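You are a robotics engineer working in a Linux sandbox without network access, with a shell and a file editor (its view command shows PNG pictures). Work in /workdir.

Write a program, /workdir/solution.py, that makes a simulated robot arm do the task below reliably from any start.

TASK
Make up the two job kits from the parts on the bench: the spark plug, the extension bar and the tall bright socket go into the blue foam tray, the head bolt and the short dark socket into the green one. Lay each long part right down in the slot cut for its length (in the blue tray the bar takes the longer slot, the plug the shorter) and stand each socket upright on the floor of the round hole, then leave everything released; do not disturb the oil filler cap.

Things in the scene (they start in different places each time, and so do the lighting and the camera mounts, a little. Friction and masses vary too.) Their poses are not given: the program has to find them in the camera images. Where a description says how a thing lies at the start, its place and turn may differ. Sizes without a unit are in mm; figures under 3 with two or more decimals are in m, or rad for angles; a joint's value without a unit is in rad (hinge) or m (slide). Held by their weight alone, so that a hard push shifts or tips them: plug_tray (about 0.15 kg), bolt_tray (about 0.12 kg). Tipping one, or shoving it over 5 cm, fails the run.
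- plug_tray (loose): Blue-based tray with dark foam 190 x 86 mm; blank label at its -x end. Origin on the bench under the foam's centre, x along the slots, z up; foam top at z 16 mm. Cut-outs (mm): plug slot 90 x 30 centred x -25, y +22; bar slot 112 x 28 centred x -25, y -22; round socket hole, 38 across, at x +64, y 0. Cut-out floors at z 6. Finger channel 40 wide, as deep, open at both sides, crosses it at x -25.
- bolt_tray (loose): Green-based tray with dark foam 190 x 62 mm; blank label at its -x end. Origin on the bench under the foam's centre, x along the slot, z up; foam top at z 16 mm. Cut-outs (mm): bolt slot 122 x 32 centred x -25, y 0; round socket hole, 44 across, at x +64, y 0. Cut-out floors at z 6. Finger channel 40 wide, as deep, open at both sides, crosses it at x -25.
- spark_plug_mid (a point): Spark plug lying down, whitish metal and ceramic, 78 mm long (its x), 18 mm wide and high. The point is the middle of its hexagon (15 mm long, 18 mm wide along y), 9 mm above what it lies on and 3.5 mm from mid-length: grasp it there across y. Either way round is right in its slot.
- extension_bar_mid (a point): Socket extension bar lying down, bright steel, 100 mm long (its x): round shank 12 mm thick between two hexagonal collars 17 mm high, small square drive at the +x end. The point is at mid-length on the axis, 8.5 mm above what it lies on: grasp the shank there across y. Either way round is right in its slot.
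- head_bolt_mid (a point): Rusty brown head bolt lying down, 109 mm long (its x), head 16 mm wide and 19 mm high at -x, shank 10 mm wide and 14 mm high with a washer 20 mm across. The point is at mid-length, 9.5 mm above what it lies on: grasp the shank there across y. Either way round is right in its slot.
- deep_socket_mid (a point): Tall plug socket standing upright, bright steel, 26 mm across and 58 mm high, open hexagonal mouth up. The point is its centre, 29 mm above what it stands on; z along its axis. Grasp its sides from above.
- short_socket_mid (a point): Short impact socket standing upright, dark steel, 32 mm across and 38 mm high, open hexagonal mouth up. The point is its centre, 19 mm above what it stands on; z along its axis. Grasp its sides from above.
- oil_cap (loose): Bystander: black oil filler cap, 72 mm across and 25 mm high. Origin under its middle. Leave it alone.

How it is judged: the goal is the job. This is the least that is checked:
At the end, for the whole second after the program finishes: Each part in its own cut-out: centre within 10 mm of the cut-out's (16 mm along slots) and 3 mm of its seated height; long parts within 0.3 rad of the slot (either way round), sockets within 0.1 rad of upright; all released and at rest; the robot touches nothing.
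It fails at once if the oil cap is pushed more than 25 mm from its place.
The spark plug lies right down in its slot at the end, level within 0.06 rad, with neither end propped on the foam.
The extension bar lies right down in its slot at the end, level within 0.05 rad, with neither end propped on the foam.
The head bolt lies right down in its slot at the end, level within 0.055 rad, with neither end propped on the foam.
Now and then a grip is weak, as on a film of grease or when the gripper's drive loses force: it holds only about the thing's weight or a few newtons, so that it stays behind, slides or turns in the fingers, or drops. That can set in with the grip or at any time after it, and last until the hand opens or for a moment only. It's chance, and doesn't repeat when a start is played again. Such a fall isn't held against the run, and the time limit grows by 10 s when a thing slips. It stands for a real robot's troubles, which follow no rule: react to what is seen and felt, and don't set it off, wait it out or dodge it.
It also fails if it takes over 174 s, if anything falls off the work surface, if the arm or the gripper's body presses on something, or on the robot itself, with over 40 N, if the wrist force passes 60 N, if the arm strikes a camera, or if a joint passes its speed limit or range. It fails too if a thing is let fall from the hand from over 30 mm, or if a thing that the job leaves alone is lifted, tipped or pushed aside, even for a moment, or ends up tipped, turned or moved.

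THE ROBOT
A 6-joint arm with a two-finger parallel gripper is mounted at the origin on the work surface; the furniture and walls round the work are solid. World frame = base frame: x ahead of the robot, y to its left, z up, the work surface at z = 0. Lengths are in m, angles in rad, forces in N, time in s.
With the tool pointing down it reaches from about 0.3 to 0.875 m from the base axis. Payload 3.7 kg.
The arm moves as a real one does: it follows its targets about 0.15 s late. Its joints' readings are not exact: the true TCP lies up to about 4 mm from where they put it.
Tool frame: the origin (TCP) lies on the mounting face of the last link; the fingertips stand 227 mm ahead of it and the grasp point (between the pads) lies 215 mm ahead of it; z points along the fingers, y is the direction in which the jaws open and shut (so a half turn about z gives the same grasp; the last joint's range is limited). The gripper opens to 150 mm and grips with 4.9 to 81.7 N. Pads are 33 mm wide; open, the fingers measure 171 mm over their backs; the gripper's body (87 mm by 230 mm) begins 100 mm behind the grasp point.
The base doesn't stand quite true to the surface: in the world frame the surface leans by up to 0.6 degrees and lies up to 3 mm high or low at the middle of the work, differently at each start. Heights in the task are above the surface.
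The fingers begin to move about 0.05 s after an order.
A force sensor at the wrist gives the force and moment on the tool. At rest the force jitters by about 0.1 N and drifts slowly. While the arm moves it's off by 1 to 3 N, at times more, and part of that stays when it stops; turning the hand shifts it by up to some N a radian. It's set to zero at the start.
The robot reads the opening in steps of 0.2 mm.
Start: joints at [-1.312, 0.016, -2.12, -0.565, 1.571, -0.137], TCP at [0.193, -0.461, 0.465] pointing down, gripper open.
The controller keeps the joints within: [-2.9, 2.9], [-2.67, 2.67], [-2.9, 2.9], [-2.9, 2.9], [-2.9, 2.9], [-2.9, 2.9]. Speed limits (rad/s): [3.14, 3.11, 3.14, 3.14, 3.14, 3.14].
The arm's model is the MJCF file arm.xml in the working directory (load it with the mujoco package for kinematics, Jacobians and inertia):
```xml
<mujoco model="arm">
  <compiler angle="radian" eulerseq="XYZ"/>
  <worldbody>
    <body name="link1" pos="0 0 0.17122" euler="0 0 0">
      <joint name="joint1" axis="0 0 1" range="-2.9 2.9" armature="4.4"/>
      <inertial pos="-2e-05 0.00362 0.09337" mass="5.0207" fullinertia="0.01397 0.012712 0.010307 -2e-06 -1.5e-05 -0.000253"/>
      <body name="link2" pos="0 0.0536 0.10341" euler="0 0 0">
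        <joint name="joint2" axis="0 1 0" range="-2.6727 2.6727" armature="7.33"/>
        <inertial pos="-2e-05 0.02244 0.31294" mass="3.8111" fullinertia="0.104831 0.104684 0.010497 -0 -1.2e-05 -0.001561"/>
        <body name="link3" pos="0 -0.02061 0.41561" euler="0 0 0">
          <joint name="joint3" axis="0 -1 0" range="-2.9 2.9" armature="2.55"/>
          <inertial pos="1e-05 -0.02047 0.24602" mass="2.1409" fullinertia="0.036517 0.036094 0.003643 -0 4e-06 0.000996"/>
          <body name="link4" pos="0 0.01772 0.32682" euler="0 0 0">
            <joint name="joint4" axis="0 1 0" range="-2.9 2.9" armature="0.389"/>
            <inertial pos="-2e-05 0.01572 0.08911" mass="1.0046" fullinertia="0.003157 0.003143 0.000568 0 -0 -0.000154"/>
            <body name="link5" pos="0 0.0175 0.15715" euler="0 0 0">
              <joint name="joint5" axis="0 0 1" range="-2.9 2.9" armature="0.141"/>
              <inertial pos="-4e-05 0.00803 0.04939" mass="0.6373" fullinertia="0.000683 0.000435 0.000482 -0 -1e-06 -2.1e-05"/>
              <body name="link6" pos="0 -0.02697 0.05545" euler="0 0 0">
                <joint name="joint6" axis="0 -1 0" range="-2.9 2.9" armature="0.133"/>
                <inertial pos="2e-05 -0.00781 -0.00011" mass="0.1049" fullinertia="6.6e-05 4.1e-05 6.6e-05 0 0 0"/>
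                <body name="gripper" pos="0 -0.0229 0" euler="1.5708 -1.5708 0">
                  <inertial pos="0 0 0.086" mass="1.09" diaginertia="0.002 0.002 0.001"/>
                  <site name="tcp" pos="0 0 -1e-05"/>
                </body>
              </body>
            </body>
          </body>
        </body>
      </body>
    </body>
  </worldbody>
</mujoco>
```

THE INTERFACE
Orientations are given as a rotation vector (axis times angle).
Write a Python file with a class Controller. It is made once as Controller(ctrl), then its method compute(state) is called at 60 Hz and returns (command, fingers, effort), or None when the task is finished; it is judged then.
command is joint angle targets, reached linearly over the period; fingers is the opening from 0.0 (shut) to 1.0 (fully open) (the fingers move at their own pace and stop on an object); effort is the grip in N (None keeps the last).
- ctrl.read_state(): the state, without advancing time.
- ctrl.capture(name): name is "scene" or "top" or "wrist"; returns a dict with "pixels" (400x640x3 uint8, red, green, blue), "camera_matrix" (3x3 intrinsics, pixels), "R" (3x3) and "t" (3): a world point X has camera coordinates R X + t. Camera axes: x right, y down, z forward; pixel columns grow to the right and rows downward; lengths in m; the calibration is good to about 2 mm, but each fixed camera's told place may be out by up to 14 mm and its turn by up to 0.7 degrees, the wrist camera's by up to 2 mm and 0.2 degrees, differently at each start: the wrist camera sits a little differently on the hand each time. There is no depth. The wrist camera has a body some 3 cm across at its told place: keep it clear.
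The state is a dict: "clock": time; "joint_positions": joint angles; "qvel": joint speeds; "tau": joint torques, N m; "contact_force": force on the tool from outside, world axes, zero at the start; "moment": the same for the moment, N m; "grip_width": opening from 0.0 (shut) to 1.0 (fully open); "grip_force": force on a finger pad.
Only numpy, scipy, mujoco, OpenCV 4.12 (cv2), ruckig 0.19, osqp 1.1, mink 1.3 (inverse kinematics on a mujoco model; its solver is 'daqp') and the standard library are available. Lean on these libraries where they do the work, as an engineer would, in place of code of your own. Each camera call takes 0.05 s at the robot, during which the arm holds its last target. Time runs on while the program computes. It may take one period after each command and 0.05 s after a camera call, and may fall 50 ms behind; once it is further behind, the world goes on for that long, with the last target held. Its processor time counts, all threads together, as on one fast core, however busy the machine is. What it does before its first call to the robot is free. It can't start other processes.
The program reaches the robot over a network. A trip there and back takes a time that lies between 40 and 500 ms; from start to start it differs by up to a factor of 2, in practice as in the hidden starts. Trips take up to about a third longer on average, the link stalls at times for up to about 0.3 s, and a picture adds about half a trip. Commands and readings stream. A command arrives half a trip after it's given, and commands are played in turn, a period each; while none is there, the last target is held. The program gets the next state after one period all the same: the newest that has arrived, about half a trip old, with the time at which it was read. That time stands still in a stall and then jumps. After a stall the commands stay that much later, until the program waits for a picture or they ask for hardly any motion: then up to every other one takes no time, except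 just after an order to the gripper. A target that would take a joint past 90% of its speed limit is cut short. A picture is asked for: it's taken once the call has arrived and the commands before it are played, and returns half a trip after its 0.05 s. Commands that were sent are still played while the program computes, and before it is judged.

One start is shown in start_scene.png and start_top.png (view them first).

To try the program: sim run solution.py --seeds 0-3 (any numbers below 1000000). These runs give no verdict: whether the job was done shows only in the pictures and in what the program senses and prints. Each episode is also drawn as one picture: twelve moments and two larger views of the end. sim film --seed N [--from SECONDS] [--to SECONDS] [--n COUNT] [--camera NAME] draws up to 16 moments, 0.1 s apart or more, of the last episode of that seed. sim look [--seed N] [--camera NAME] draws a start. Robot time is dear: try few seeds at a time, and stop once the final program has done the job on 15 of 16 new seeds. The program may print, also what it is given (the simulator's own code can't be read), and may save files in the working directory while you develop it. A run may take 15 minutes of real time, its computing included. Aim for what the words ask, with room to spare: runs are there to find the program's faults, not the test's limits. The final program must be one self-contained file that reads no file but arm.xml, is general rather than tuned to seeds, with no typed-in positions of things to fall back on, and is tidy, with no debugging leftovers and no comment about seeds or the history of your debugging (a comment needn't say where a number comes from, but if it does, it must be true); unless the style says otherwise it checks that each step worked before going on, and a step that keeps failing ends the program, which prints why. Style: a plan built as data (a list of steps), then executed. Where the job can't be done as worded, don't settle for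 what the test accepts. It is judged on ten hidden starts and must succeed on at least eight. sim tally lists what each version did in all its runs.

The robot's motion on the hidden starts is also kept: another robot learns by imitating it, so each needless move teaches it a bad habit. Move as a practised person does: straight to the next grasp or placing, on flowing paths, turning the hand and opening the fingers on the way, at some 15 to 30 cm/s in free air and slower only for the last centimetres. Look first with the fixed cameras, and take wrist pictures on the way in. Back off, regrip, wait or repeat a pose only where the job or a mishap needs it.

```bash
cd /workdir; ls -la; cat arm.xml | head -5; sim --help; nproc; python -V
```

View /workdir/start_scene.png

View /workdir/start_top.png

```text
total 680
drwxr-xr-x  3 agent agent   4096 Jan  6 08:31 .
drwxr-xr-x 23 root  root    4096 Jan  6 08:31 ..
-rw-r--r--  1 agent agent   2085 Jan  1  1970 arm.xml
drwxr-xr-x  2 agent agent   4096 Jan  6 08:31 pics
-rw-r--r--  1 agent agent 300757 Jan  1  1970 start_scene.png
-rw-r--r--  1 agent agent 375950 Jan  1  1970 start_top.png
<mujoco model="arm">
  <compiler angle="radian" eulerseq="XYZ"/>
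  <worldbody>
    <body name="link1" pos="0 0 0.17122" euler="0 0 0">
      <joint name="joint1" axis="0 0 1" range="-2.9 2.9" armature="4.4"/>
usage: sim [-h] {run,look,film,tally} ...

positional arguments:
  {run,look,film,tally}

options:
  -h, --help            show this help message and exit
4
Python 3.13.15
```

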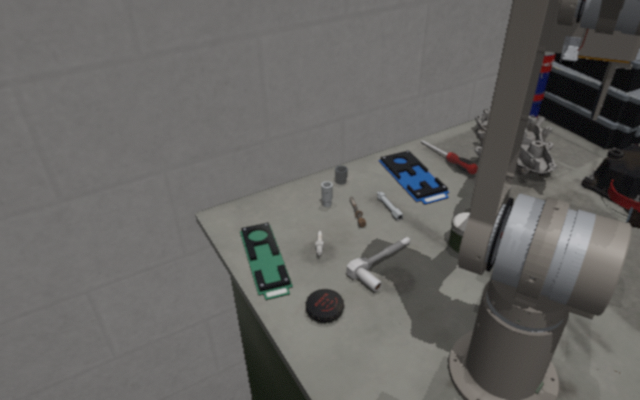

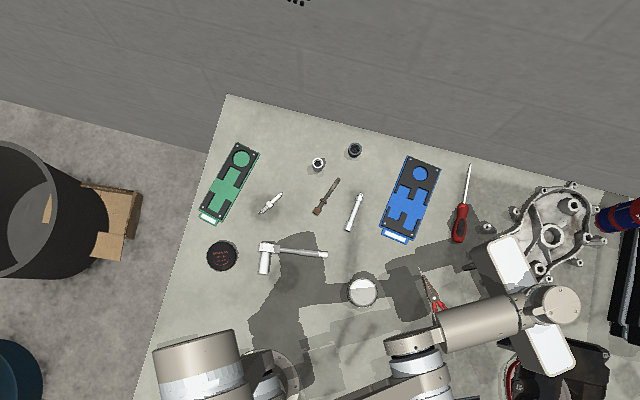

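```bash
cd /workdir; for c in run look film tally; do sim $c --help; done; ls pics; for s in 1 2 3 4 5 6; do sim look --seed $s --camera top; done; sim look --seed 1 --camera wrist; ls pics
```

```text
usage: sim run [-h] [--seeds SEEDS] [--film] program

positional arguments:
  program

options:
  -h, --help     show this help message and exit
  --seeds SEEDS
  --film
usage: sim look [-h] [--seed SEED] [--camera CAMERA]

options:
  -h, --help       show this help message and exit
  --seed SEED
  --camera CAMERA
usage: sim film [-h] [--seed SEED] [--from START] [--to STOP] [--n N]
                [--camera CAMERA]

options:
  -h, --help       show this help message and exit
  --seed SEED
  --from START
  --to STOP
  --n N
  --camera CAMERA
usage: sim tally [-h] [program]

positional arguments:
  program

options:
  -h, --help  show this help message and exit
picture: /workdir/pics/look_1.png
picture: /workdir/pics/look_2.png
picture: /workdir/pics/look_3.png
picture: /workdir/pics/look_4.png
picture: /workdir/pics/look_5.png
picture: /workdir/pics/look_6.png
picture: /workdir/pics/look_7.png
look_1.png
look_2.png
look_3.png
look_4.png
look_5.png
look_6.png
look_7.png
```

```bash
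cd /workdir; python -c "
import cv2,numpy as np
ims=[cv2.imread(f'pics/look_{i}.png') for i in range(1,8)]
print([i.shape for i in ims])
cv2.imwrite('m.png',np.vstack([np.hstack(ims[i:i+2]) for i in (0,2,4)]))"
```

View /workdir/m.png

View /workdir/pics/look_7.png

```text
[(400, 640, 3), (400, 640, 3), (400, 640, 3), (400, 640, 3), (400, 640, 3), (400, 640, 3), (400, 640, 3)]
```

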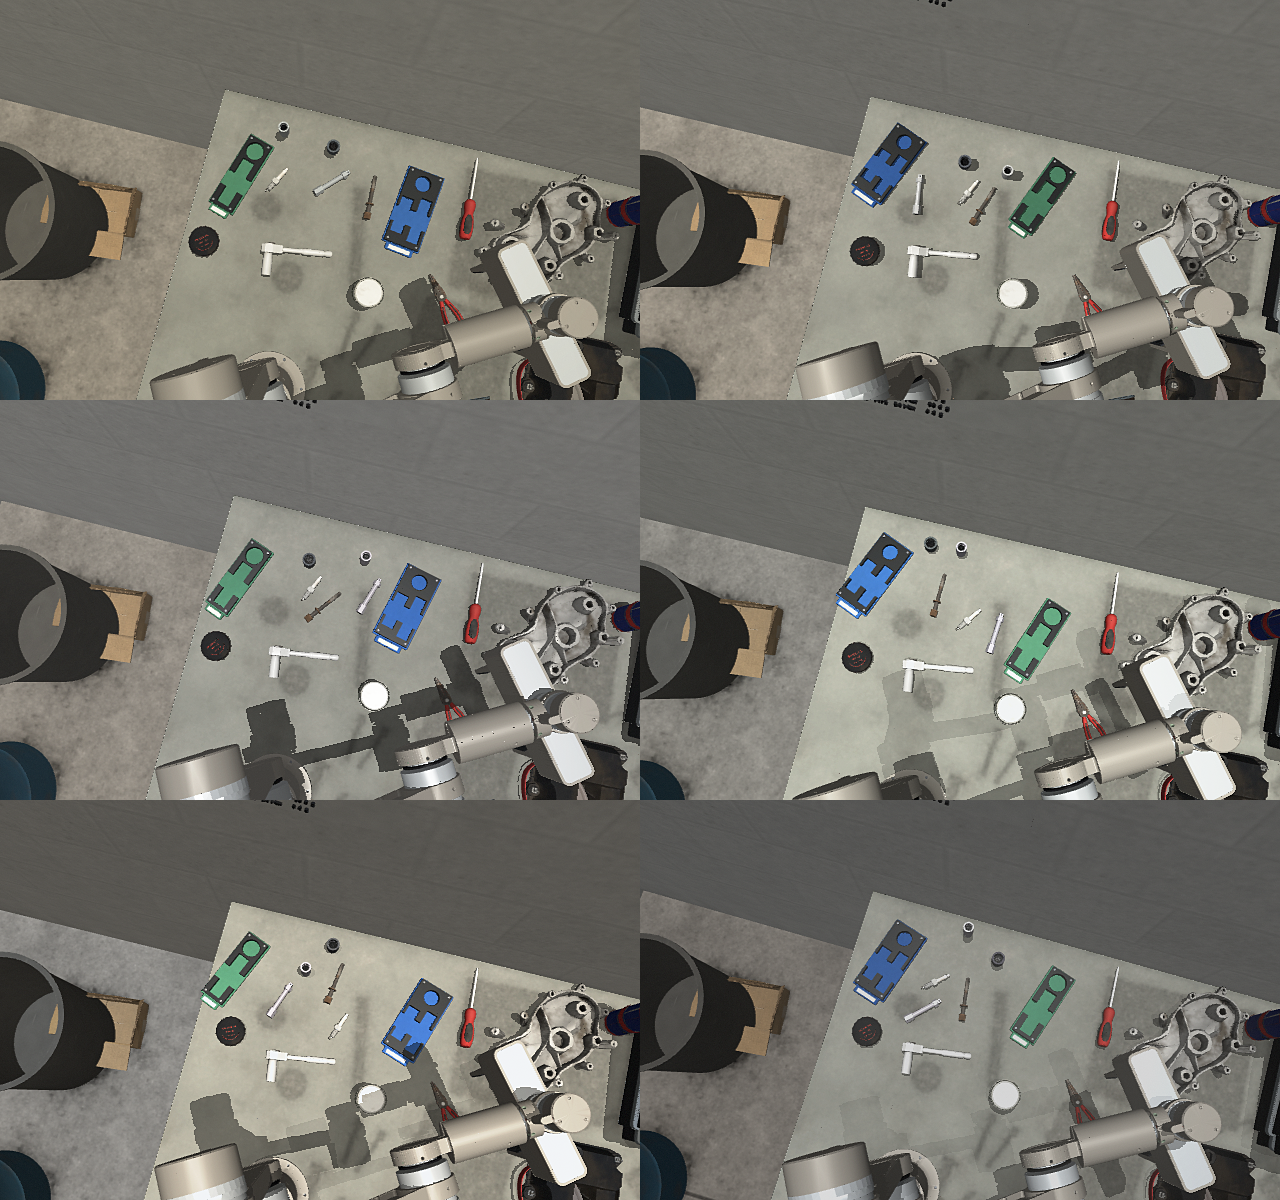

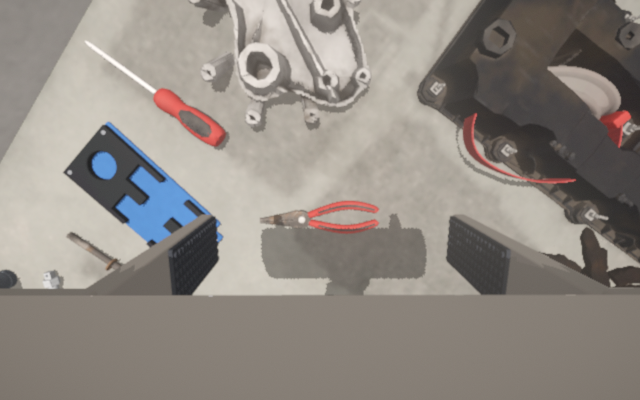

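```bash
cd /workdir; mkdir -p dev data; cat > dev/probe0.py <<'E'
import numpy as np, pickle, time, mujoco
class Controller:
    def __init__(s,ctrl):
        s.c=ctrl
        st=ctrl.read_state(); print(st)
        d={}
        for n in ('top','scene','wrist'):
            d[n]=ctrl.capture(n); print(n,ctrl.read_state()['clock'],{k:v for k,v in d[n].items() if k!='pixels'})
        d['st']=st
        pickle.dump(d,open(f'data/p0_{int(time.time()*1000)}.pkl','wb'))
    def compute(s,st): return None
E
sim run dev/probe0.py --seeds 0; ls data
python - <<'E'
import pickle,glob,numpy as np,mujoco
np.set_printoptions(precision=4,suppress=True)
d=pickle.load(open(sorted(glob.glob('data/p0*'))[0],'rb'))
m=mujoco.MjModel.from_xml_path('arm.xml');D=mujoco.MjData(m);D.qpos[:]=d['st']['joint_positions'];mujoco.mj_kinematics(m,D)
p=D.site_xpos[0];R=D.site_xmat[0].reshape(3,3);print(p,R)
for n in('top','scene','wrist'):
    c=d[n];print(n,-c['R'].T@c['t'])
c=d['wrist'];print(R.T@(-c['R'].T@c['t']-p),R.T@c['R'].T)
E
```

```text
seed 0: ran (1.79 s)
  peaks (forces smoothed over 0.04 s; joint_speed as a share of its limit): {'wrist_N': 0.02, 'joint_speed': 0.0}
  printed:
    {'clock': 0.0, 'joint_positions': array([-1.31180022,  0.01640343, -2.11962376, -0.56427002,  1.57080208,
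           -0.1368028 ]), 'qvel': array([ 0.00147809, -0.00088398, -0.00278309, -0.00084127, -0.00260689,
           -0.00047906]), 'tau': array([-6.03108747e-03, -1.71344421e+01,  1.83065726e+01, -4.83113606e+00,
           -1.53703322e-02,  1.94133470e-02]), 'contact_force': array([0., 0., 0.]), 'moment': array([-6.93931416e-05, -9.76383672e-04,  5.90624637e-04]), 'grip_force': 0.0, 'grip_width': 1.00044}
    top 0.1333 {'camera_matrix': array([[555.11945304,   0.        , 314.38804724],
           [  0.        , 555.11945304, 193.4727712 ],
           [  0.        ,   0.        ,   1.        ]]), 'R': array([[-0.00309802, -0.99998779, -0.00384998],
           [-0.98370656,  0.00373959, -0.17974264],
           [ 0.17975484,  0.00323041, -0.98370614]]), 't': array([-0.09136934,  0.48317993,  1.28382205])}
    scene 0.2667 {'camera_matrix': array([[506.53451102,   0.        , 328.69172967],
           [  0.        , 506.53451102, 203.4705101 ],
           [  0.        ,   0.        ,   1.        ]]), 'R': array([[-0.74882601, -0.6622653 , -0.02577361],
           [-0.38854166,  0.47016571, -0.79245163],
           [ 0.53693109, -0.58339427, -0.60938997]]), 't': array([0.2459598 , 0.2684874 , 0.82389219])}
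    wrist 0.45 {'camera_matrix': array([[327.34533672,   0.        , 317.14467513],
           [  0.        , 327.34533672, 203.05400166],
           [  0.        ,   0.        ,   1.        ]]), 'R': array([[-9.22707853e-01, -3.85499782e-01,  3.69861399e-04],
           [-3.77320431e-01,  9.03326038e-01,  2.04037649e-01],
           [-7.89905745e-02,  1.88127585e-01, -9.78962972e-01]]), 't': array([0.01032044, 0.46339375, 0.55104851])}
1 run
p0_1799224471693.pkl
[ 0.1928 -0.4614  0.4651] [[ 0.3855 -0.9227 -0.0002]
 [-0.9227 -0.3855  0.0009]
 [-0.001  -0.0001 -1.    ]]
top [ 0.2443 -0.0973  1.3494]
scene [-0.1539  0.5173  0.7212]
wrist [ 0.2279 -0.5183  0.4449]
[ 0.0661 -0.0104  0.0201] [[-0.     -0.9792 -0.2031]
 [ 1.     -0.0001  0.0005]
 [-0.0005 -0.2031  0.9792]]
```

```bash
cd /workdir; cat > dev/rect.py <<'E'
import pickle,glob,numpy as np,cv2
def rect(c,x0,x1,y0,y1,res,z=0):
    K,R,t=c['camera_matrix'],c['R'],c['t']
    A=np.array([[0,-res,x1],[-res,0,y1],[0,0,1]])
    H=K@np.c_[R[:,0],R[:,1],R[:,2]*z+t]@A
    im=cv2.warpPerspective(c['pixels'],H,(int((y1-y0)/res),int((x1-x0)/res)),flags=cv2.INTER_CUBIC|cv2.WARP_INVERSE_MAP)
    return im[:,:,::-1].copy()
if __name__=='__main__':
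    d=pickle.load(open(sorted(glob.glob('data/p0*'))[0],'rb'))
    o=[]
    for n in('top','scene'):
        im=rect(d[n],0.1,0.8,-0.7,0.4,0.001)
        for x in np.arange(.1,.81,.1):
            cv2.putText(im,f'{x:.1f}',(0,int((.8-x)*1000)),0,.5,(0,255,255)); cv2.line(im,(0,int((.8-x)*1000)),(1100,int((.8-x)*1000)),(0,200,200))
        for y in np.arange(-.7,.41,.1):
            cv2.putText(im,f'{y:.1f}',(int((.4-y)*1000),20),0,.5,(0,255,255)); cv2.line(im,(int((.4-y)*1000),0),(int((.4-y)*1000),700),(0,200,200))
        o.append(im)
    cv2.imwrite('m.png',np.vstack(o))
E
python dev/rect.py
```

View /workdir/m.png

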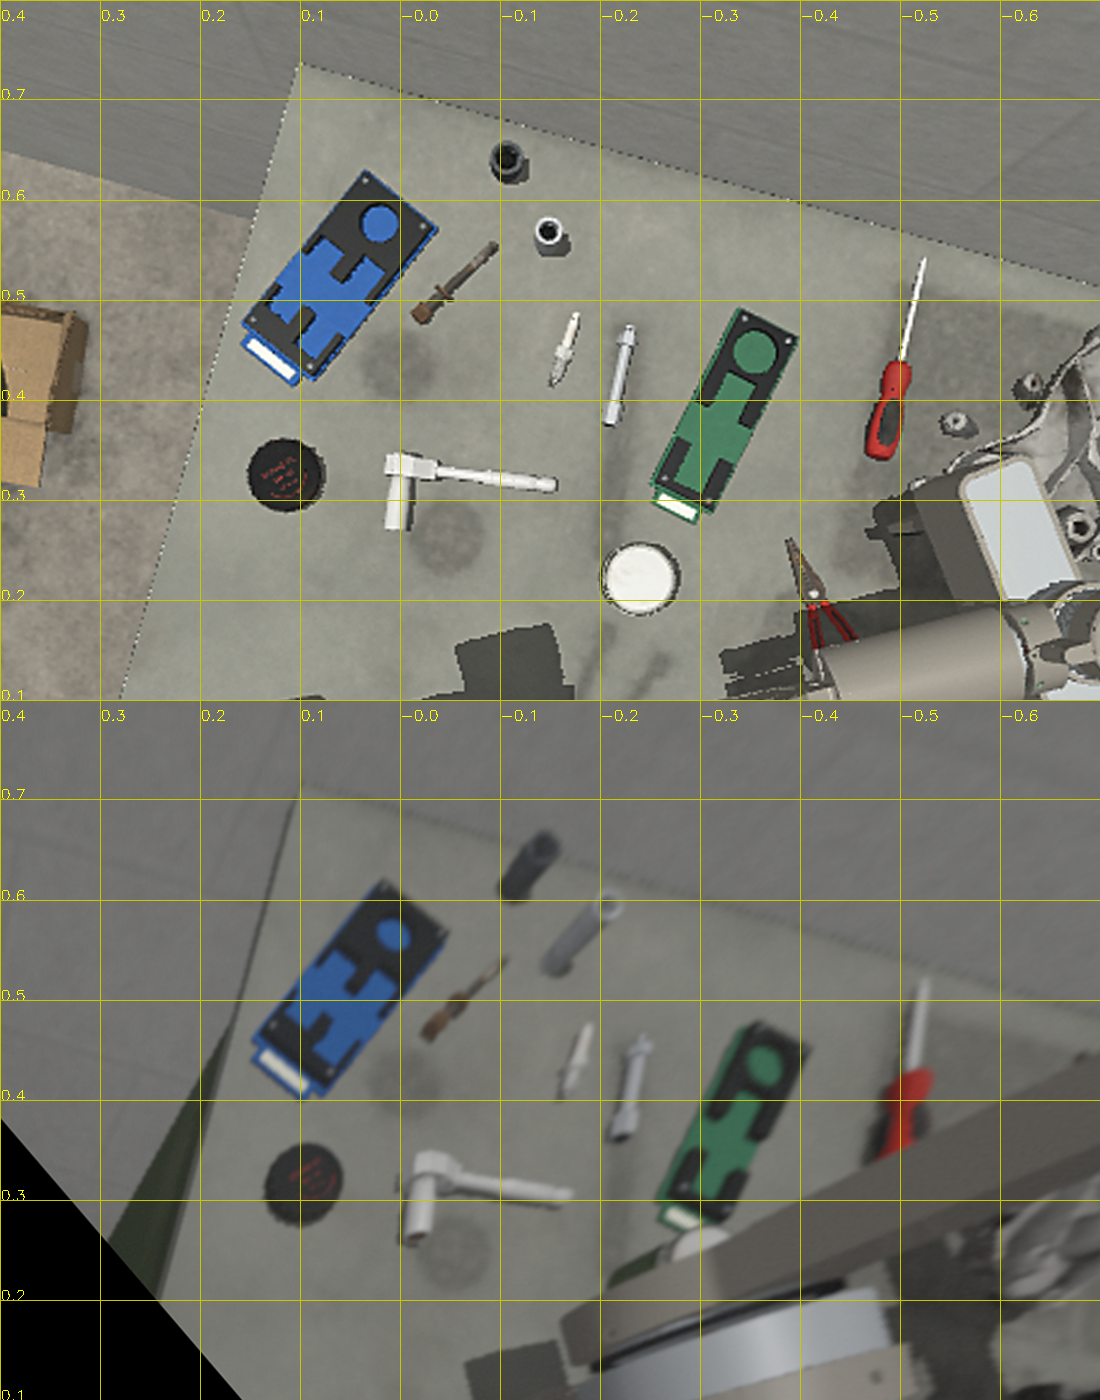

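```bash
cd /workdir; cat > dev/motion.py <<'E'
import numpy as np, mujoco, mink, ruckig
from scipy.spatial.transform import Rotation
DT=1/60; GRASP=0.215
def hand_rotation(yaw,lean):
    return Rotation.from_euler('ZYX',[yaw,-lean,np.pi]).as_matrix()
class Kin:
    def __init__(s,q):
        s.m=mujoco.MjModel.from_xml_path('arm.xml'); s.cfg=mink.Configuration(s.m); s.cfg.update(np.array(q))
        s.task=mink.FrameTask('tcp','site',1.0,1.0); s.d=mujoco.MjData(s.m)
    def fk(s,q):
        s.d.qpos[:]=q; mujoco.mj_kinematics(s.m,s.d); R=s.d.site_xmat[0].reshape(3,3).copy()
        return s.d.site_xpos[0]+GRASP*R[:,2],R
    def ik(s,p):
        R=hand_rotation(p[3],p[4])
        s.task.set_target(mink.SE3.from_rotation_and_translation(mink.SO3.from_matrix(R),p[:3]-GRASP*R[:,2]))
        for _ in range(2): s.cfg.integrate_inplace(mink.solve_ik(s.cfg,[s.task],1.0,'daqp',damping=1e-8),1.0)
        return s.cfg.q.copy()
def leg(d,v):
    L=max(np.linalg.norm(d[:3]),abs(d[3])*.2,abs(d[4])*.3,1e-5)
    i=ruckig.InputParameter(1); i.current_position=[0];i.target_position=[L];i.max_velocity=[v];i.max_acceleration=[.8];i.max_jerk=[5]
    t=ruckig.Trajectory(1); ruckig.Ruckig(1).calculate(i,t)
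    return np.array([t.at_time(min(x,t.duration))[0][0]/L for x in np.arange(DT,t.duration+DT,DT)])[:,None]*d
E
cat > dev/probe1.py <<'E'
import numpy as np, pickle, time
exec(open('dev/motion.py').read())
class Controller:
    def __init__(s,ctrl):
        s.c=ctrl; s.st=ctrl.read_state(); s.k=Kin(s.st['joint_positions']); p,R=s.k.fk(s.st['joint_positions'])
        s.p=np.r_[p,np.arctan2(R[1,0],R[0,0]),0]; s.f=1.; s.g=s.run(); s.pics=[]; s.log=[]; s.q=s.st['joint_positions']
    def go(s,p,v=.28):
        p0=s.p.copy()
        for x in leg(np.array(p)-p0,v):
            s.p=p0+x; s.q=s.k.ik(s.p); yield
    def wait(s,t):
        for _ in range(int(t*60)): yield
    def pic(s,n):
        c=s.c.capture(n); c['name']=n; c['st']=s.c.read_state(); c['p']=s.p.copy(); s.pics.append(c)
    def run(s):
        s.pic('top'); s.pic('scene'); s.pic('wrist')
        for p,f in [((.38,-.30,.09,-.5,0),1),((.43,-.19,.09,-.25,0),.6),((.54,-.14,.12,-.25,0),.4),((.48,-.05,.09,-.6,0),.3),((.52,.07,.08,-.5,0),.12),((.58,-.03,.12,-.25,.25),0)]:
            s.f=f; yield from s.go(p); s.pic('wrist'); yield from s.wait(.4); s.pic('wrist')
        s.pic('top')
        pickle.dump((s.pics,s.log),open(f'data/p1_{int(time.time()*1000)}.pkl','wb'))
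    def compute(s,st):
        s.st=st
        try: next(s.g)
        except StopIteration: return None
        s.log.append((st,s.q,s.f))
        return s.q,s.f,30
E
sed -i "s/^exec.*//" dev/probe1.py; cat dev/motion.py dev/probe1.py > dev/_p.py;  sim run dev/_p.py --seeds 0; ls data pics
python - <<'E'
import pickle,glob,numpy as np,cv2
pics,log=pickle.load(open(sorted(glob.glob('data/p1*'))[-1],'rb'))
w=[c['pixels'][:,:,::-1] for c in pics if c['name']=='wrist'][2::2]
cv2.imwrite('m.png',np.vstack([np.hstack(w[i:i+2]) for i in (0,2,4)]))
E
```

View /workdir/m.png

```text
seed 0: ran (12.89 s)
  peaks (forces smoothed over 0.04 s; joint_speed as a share of its limit): {'wrist_N': 1.0, 'joint_speed': 0.31}
seed 0 drawn, picture: /workdir/pics/film_2_0.png
1 run
data:
p0_1799224471693.pkl
p1_1799224559181.pkl

pics:
film_2_0.png
look_1.png
look_2.png
look_3.png
look_4.png
look_5.png
look_6.png
look_7.png
```

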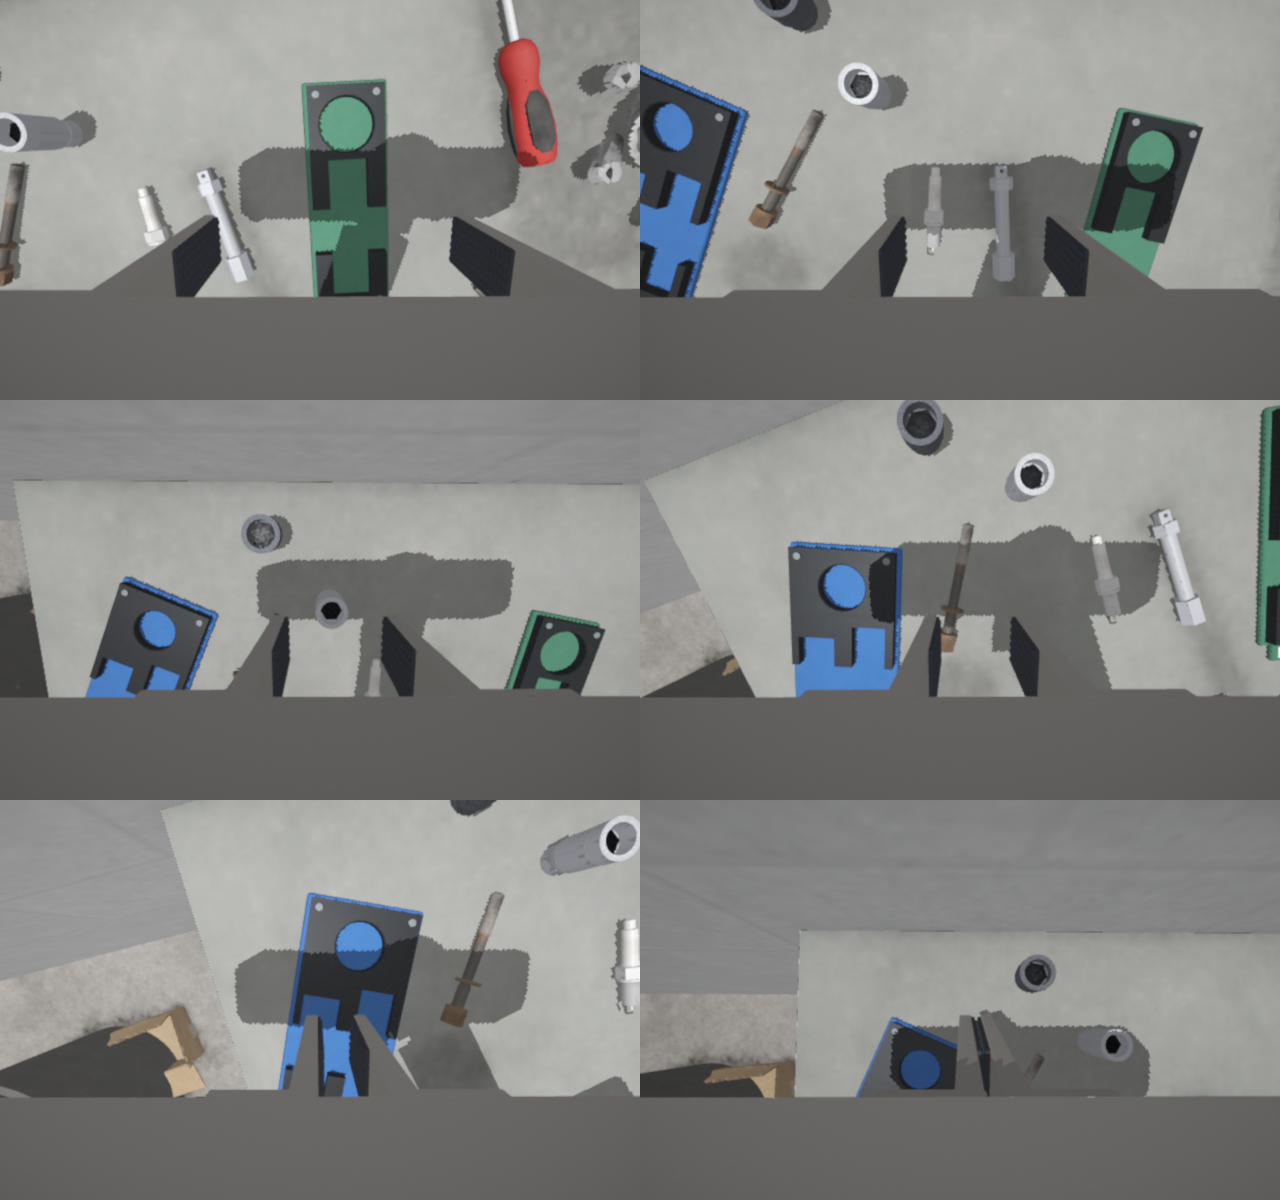

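View /workdir/pics/film_2_0.png

```bash
cd /workdir; python - <<'E'
import pickle,glob,numpy as np,cv2,sys
sys.path.insert(0,'dev')
from motion import *
np.set_printoptions(precision=4,suppress=True,linewidth=160)
pics,log=pickle.load(open(sorted(glob.glob('data/p1*'))[-1],'rb'))
k=Kin(log[0][1])
W=[c for c in pics if c['name']=='wrist']
for c in W:
    p,R=k.fk(c['st']['joint_positions']); C=-c['R'].T@c['t']
    print(c['st']['clock'],(p-c['p'][:3])*1000,R.T@(C-p),c['st']['grip_width'],c['st']['contact_force'])
def ray(c,u,v): return -c['R'].T@c['t'], c['R'].T@np.linalg.solve(c['camera_matrix'],[u,v,1])
n=np.array([np.cos(.25),-np.sin(.25),0])
for c,uv in((W[6],(30,121)),(W[12],(100,194)),(W[6],(300,82)),(W[12],(300,132)),(pics[0],(100,125))):
    o,d=ray(c,*uv); print(o@n,o[2],d@n/-d[2], [round((o+d*(z-o[2])/d[2])@n,3) for z in(0,-.7,-.8,-.9,-1.)])
for st,q,f in log[:130:6]: print(st['clock'],(k.fk(st['joint_positions'])[0]-k.fk(q)[0])*1000,st['contact_force'])
for st,q,f in log[130:260:4]: print(st['clock'],f,st['grip_width'])
cv2.imwrite('m.png',np.vstack([cv2.resize(W[i]['pixels'][130:310,160:480,::-1],None,fx=4,fy=4,interpolation=cv2.INTER_CUBIC) for i in (4,10)]))
E
```

View /workdir/m.png

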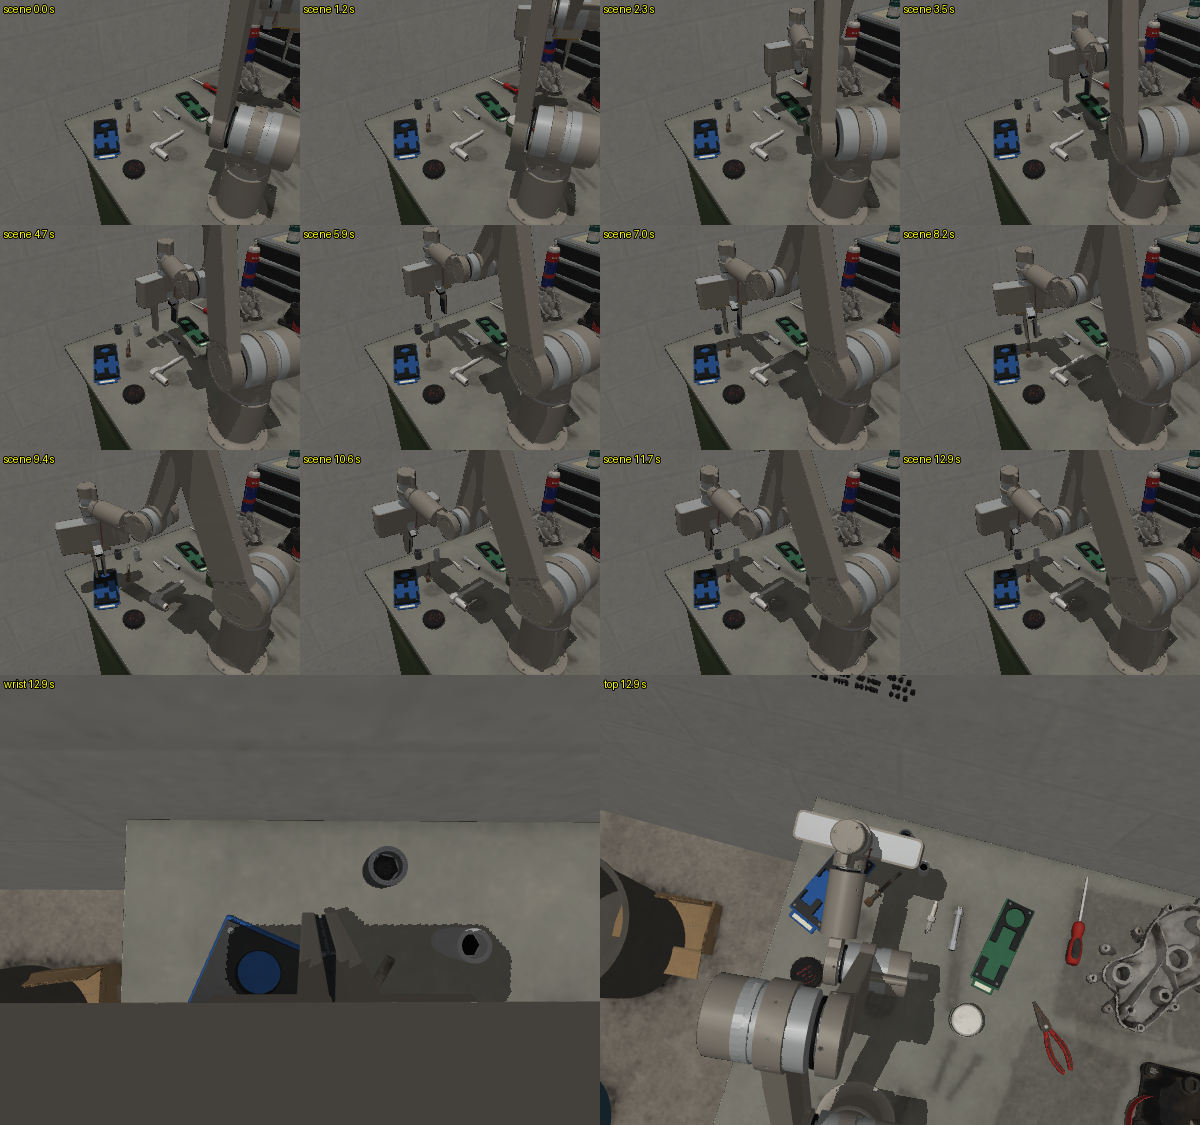

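```text
0.45 [ 0.0026 -0.0092  0.0114] [ 0.0661 -0.0104 -0.1949] 1.00044 [ 0.0328 -0.0177  0.0252]
2.2 [-0.8562 -0.1737  0.3485] [ 0.0653 -0.0082 -0.1957] 1.00044 [-4.5466 -0.4084 -0.2701]
2.7833 [-0.1361  0.0014  0.0184] [ 0.066  -0.0103 -0.195 ] 1.00044 [-4.3405 -0.5538 -0.4071]
3.9333 [-0.3323 -0.4782 -0.2636] [ 0.0657 -0.0081 -0.1947] 0.5997600000000001 [-5.9506 -1.215  -0.3064]
4.5083 [-0.0616 -0.1204 -0.0081] [ 0.066  -0.0103 -0.1949] 0.5997600000000001 [-5.8997 -1.5224 -0.2141]
5.65 [-0.5222 -0.2027  0.5977] [ 0.0643 -0.009  -0.1953] 0.39942 [-5.8384 -1.3408  0.0712]
6.225 [-0.1264 -0.2015 -0.0162] [ 0.066  -0.0104 -0.1949] 0.39942 [-5.8365 -1.595  -0.1743]
7.3333 [ 0.0852 -0.3848 -0.5116] [ 0.0681 -0.0101 -0.195 ] 0.29988000000000004 [-3.9154 -0.3017 -0.1885]
7.8917 [ 0.0389 -0.1963  0.0041] [ 0.0661 -0.0104 -0.1949] 0.29988000000000004 [-3.5446 -0.2936 -0.0886]
9.0667 [-0.3098 -0.7226  0.2688] [ 0.0664 -0.0083 -0.1953] 0.11970000000000001 [-4.6847 -0.6472 -0.0744]
9.6583 [-0.0024 -0.117   0.0231] [ 0.0661 -0.0104 -0.1949] 0.11970000000000001 [-4.5083 -0.8832  0.0144]
10.8167 [-0.5084  0.6519 -0.6464] [ 0.0652 -0.0121 -0.1937] 0.00252 [-5.6153 -2.1366 -1.2849]
11.3833 [0.0231 0.0864 0.0383] [ 0.0661 -0.0105 -0.195 ] 0.00252 [-5.7478 -1.6413 -1.5703]
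0.6238198104543152 0.31486355466993915 0.041428355566646785 [np.float64(0.637), np.float64(0.666), np.float64(0.67), np.float64(0.674), np.float64(0.678)]
0.5851614562740595 0.3253101378764271 0.07336315366983885 [np.float64(0.609), np.float64(0.66), np.float64(0.668), np.float64(0.675), np.float64(0.682)]
0.6238198104543152 0.31486355466993915 0.15073157728375144 [np.float64(0.671), np.float64(0.777), np.float64(0.792), np.float64(0.807), np.float64(0.822)]
0.5851614562740595 0.3253101378764271 0.2653897695537007 [np.float64(0.671), np.float64(0.857), np.float64(0.884), np.float64(0.91), np.float64(0.937)]
0.2607357449365391 1.3493998935790628 0.20484401093235313 [np.float64(0.537), np.float64(0.681), np.float64(0.701), np.float64(0.722), np.float64(0.742)]
0.0 [-0.0025 -0.0021  0.0021] [0. 0. 0.]
0.55 [-0.8393 -0.7337  0.7305] [-0.0396 -0.075  -0.0526]
0.65 [-5.292  -4.5671  4.5367] [-0.0426  0.0173  0.0354]
0.7583 [-14.323  -12.846   12.7296] [-0.7795 -0.5013  0.4356]
0.85 [-25.987  -23.187   23.2474] [-0.5676 -0.9437  0.6223]
0.9583 [-35.2181 -31.1106  31.1357] [-1.6052 -0.9324  0.2321]
1.0583 [-40.5381 -35.6117  35.4438] [-1.2401  0.3791  0.3326]
1.1583 [-42.343  -37.0941  36.8485] [-0.8632  0.2279  0.0917]
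1.2583 [-42.724  -37.2048  36.9623] [-1.9946  0.2617 -0.1346]
1.3583 [-42.7695 -37.1696  36.9626] [-1.9753  1.797  -0.9319]
1.4583 [-42.7719 -37.1651  36.9982] [-2.2757 -0.145  -0.6386]
1.55 [-44.121  -38.3128  38.1716] [-2.8961  0.7404  0.178 ]
1.6583 [-40.4169 -35.0948  35.0125] [-2.8483 -0.1065  0.5204]
1.7583 [-33.7477 -29.2191  29.2017] [-3.6955  0.4445 -0.8932]
1.8583 [-23.5727 -19.8891  19.9274] [-2.6949 -0.7615 -0.6482]
1.95 [-13.6007 -10.6129  10.7037] [-2.6668  0.0654 -1.0197]
2.2333 [-0.5882 -0.1971  0.4002] [-4.5619 -0.3005 -0.2085]
2.3417 [-0.2731 -0.4455  0.6918] [-4.5368 -0.4194 -0.1647]
2.4417 [-0.2381 -0.4824  0.6564] [-4.661  -0.4082 -0.2807]
2.5417 [-0.2342 -0.3407  0.3995] [-4.7572 -0.5952 -0.2401]
2.8083 [-0.1726 -0.0759  0.0019] [-4.4693 -0.5432 -0.2064]
2.9167 [-1.2727 -2.491  -0.0427] [-4.4361 -0.5422 -0.2274]
2.9833 0.6 0.9525600000000001
3.0417 0.6 0.8908200000000002
3.1083 0.6 0.8139600000000001
3.1833 0.6 0.7270200000000001
3.25 0.6 0.6489
3.3167 0.6 0.61236
3.375 0.6 0.6035400000000001
3.45 0.6 0.6010200000000001
3.5167 0.6 0.5997600000000001
3.5833 0.6 0.5997600000000001
3.6417 0.6 0.5997600000000001
3.7167 0.6 0.5997600000000001
3.9667 0.6 0.5997600000000001
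4.0333 0.6 0.5997600000000001
4.1 0.6 0.5997600000000001
4.1667 0.6 0.5997600000000001
4.2333 0.6 0.5997600000000001
4.2917 0.6 0.5997600000000001
4.525 0.4 0.5997600000000001
4.6 0.4 0.5997600000000001
4.675 0.4 0.5808600000000002
4.7417 0.4 0.5178600000000001
4.8 0.4 0.45360000000000006
4.875 0.4 0.41076
4.9333 0.4 0.40320000000000006
5.0 0.4 0.40068000000000004
5.0667 0.4 0.40068000000000004
5.1417 0.4 0.39942
5.2 0.4 0.39942
5.2667 0.4 0.39942
5.325 0.4 0.39942
5.4 0.4 0.39942
5.475 0.4 0.39942
```

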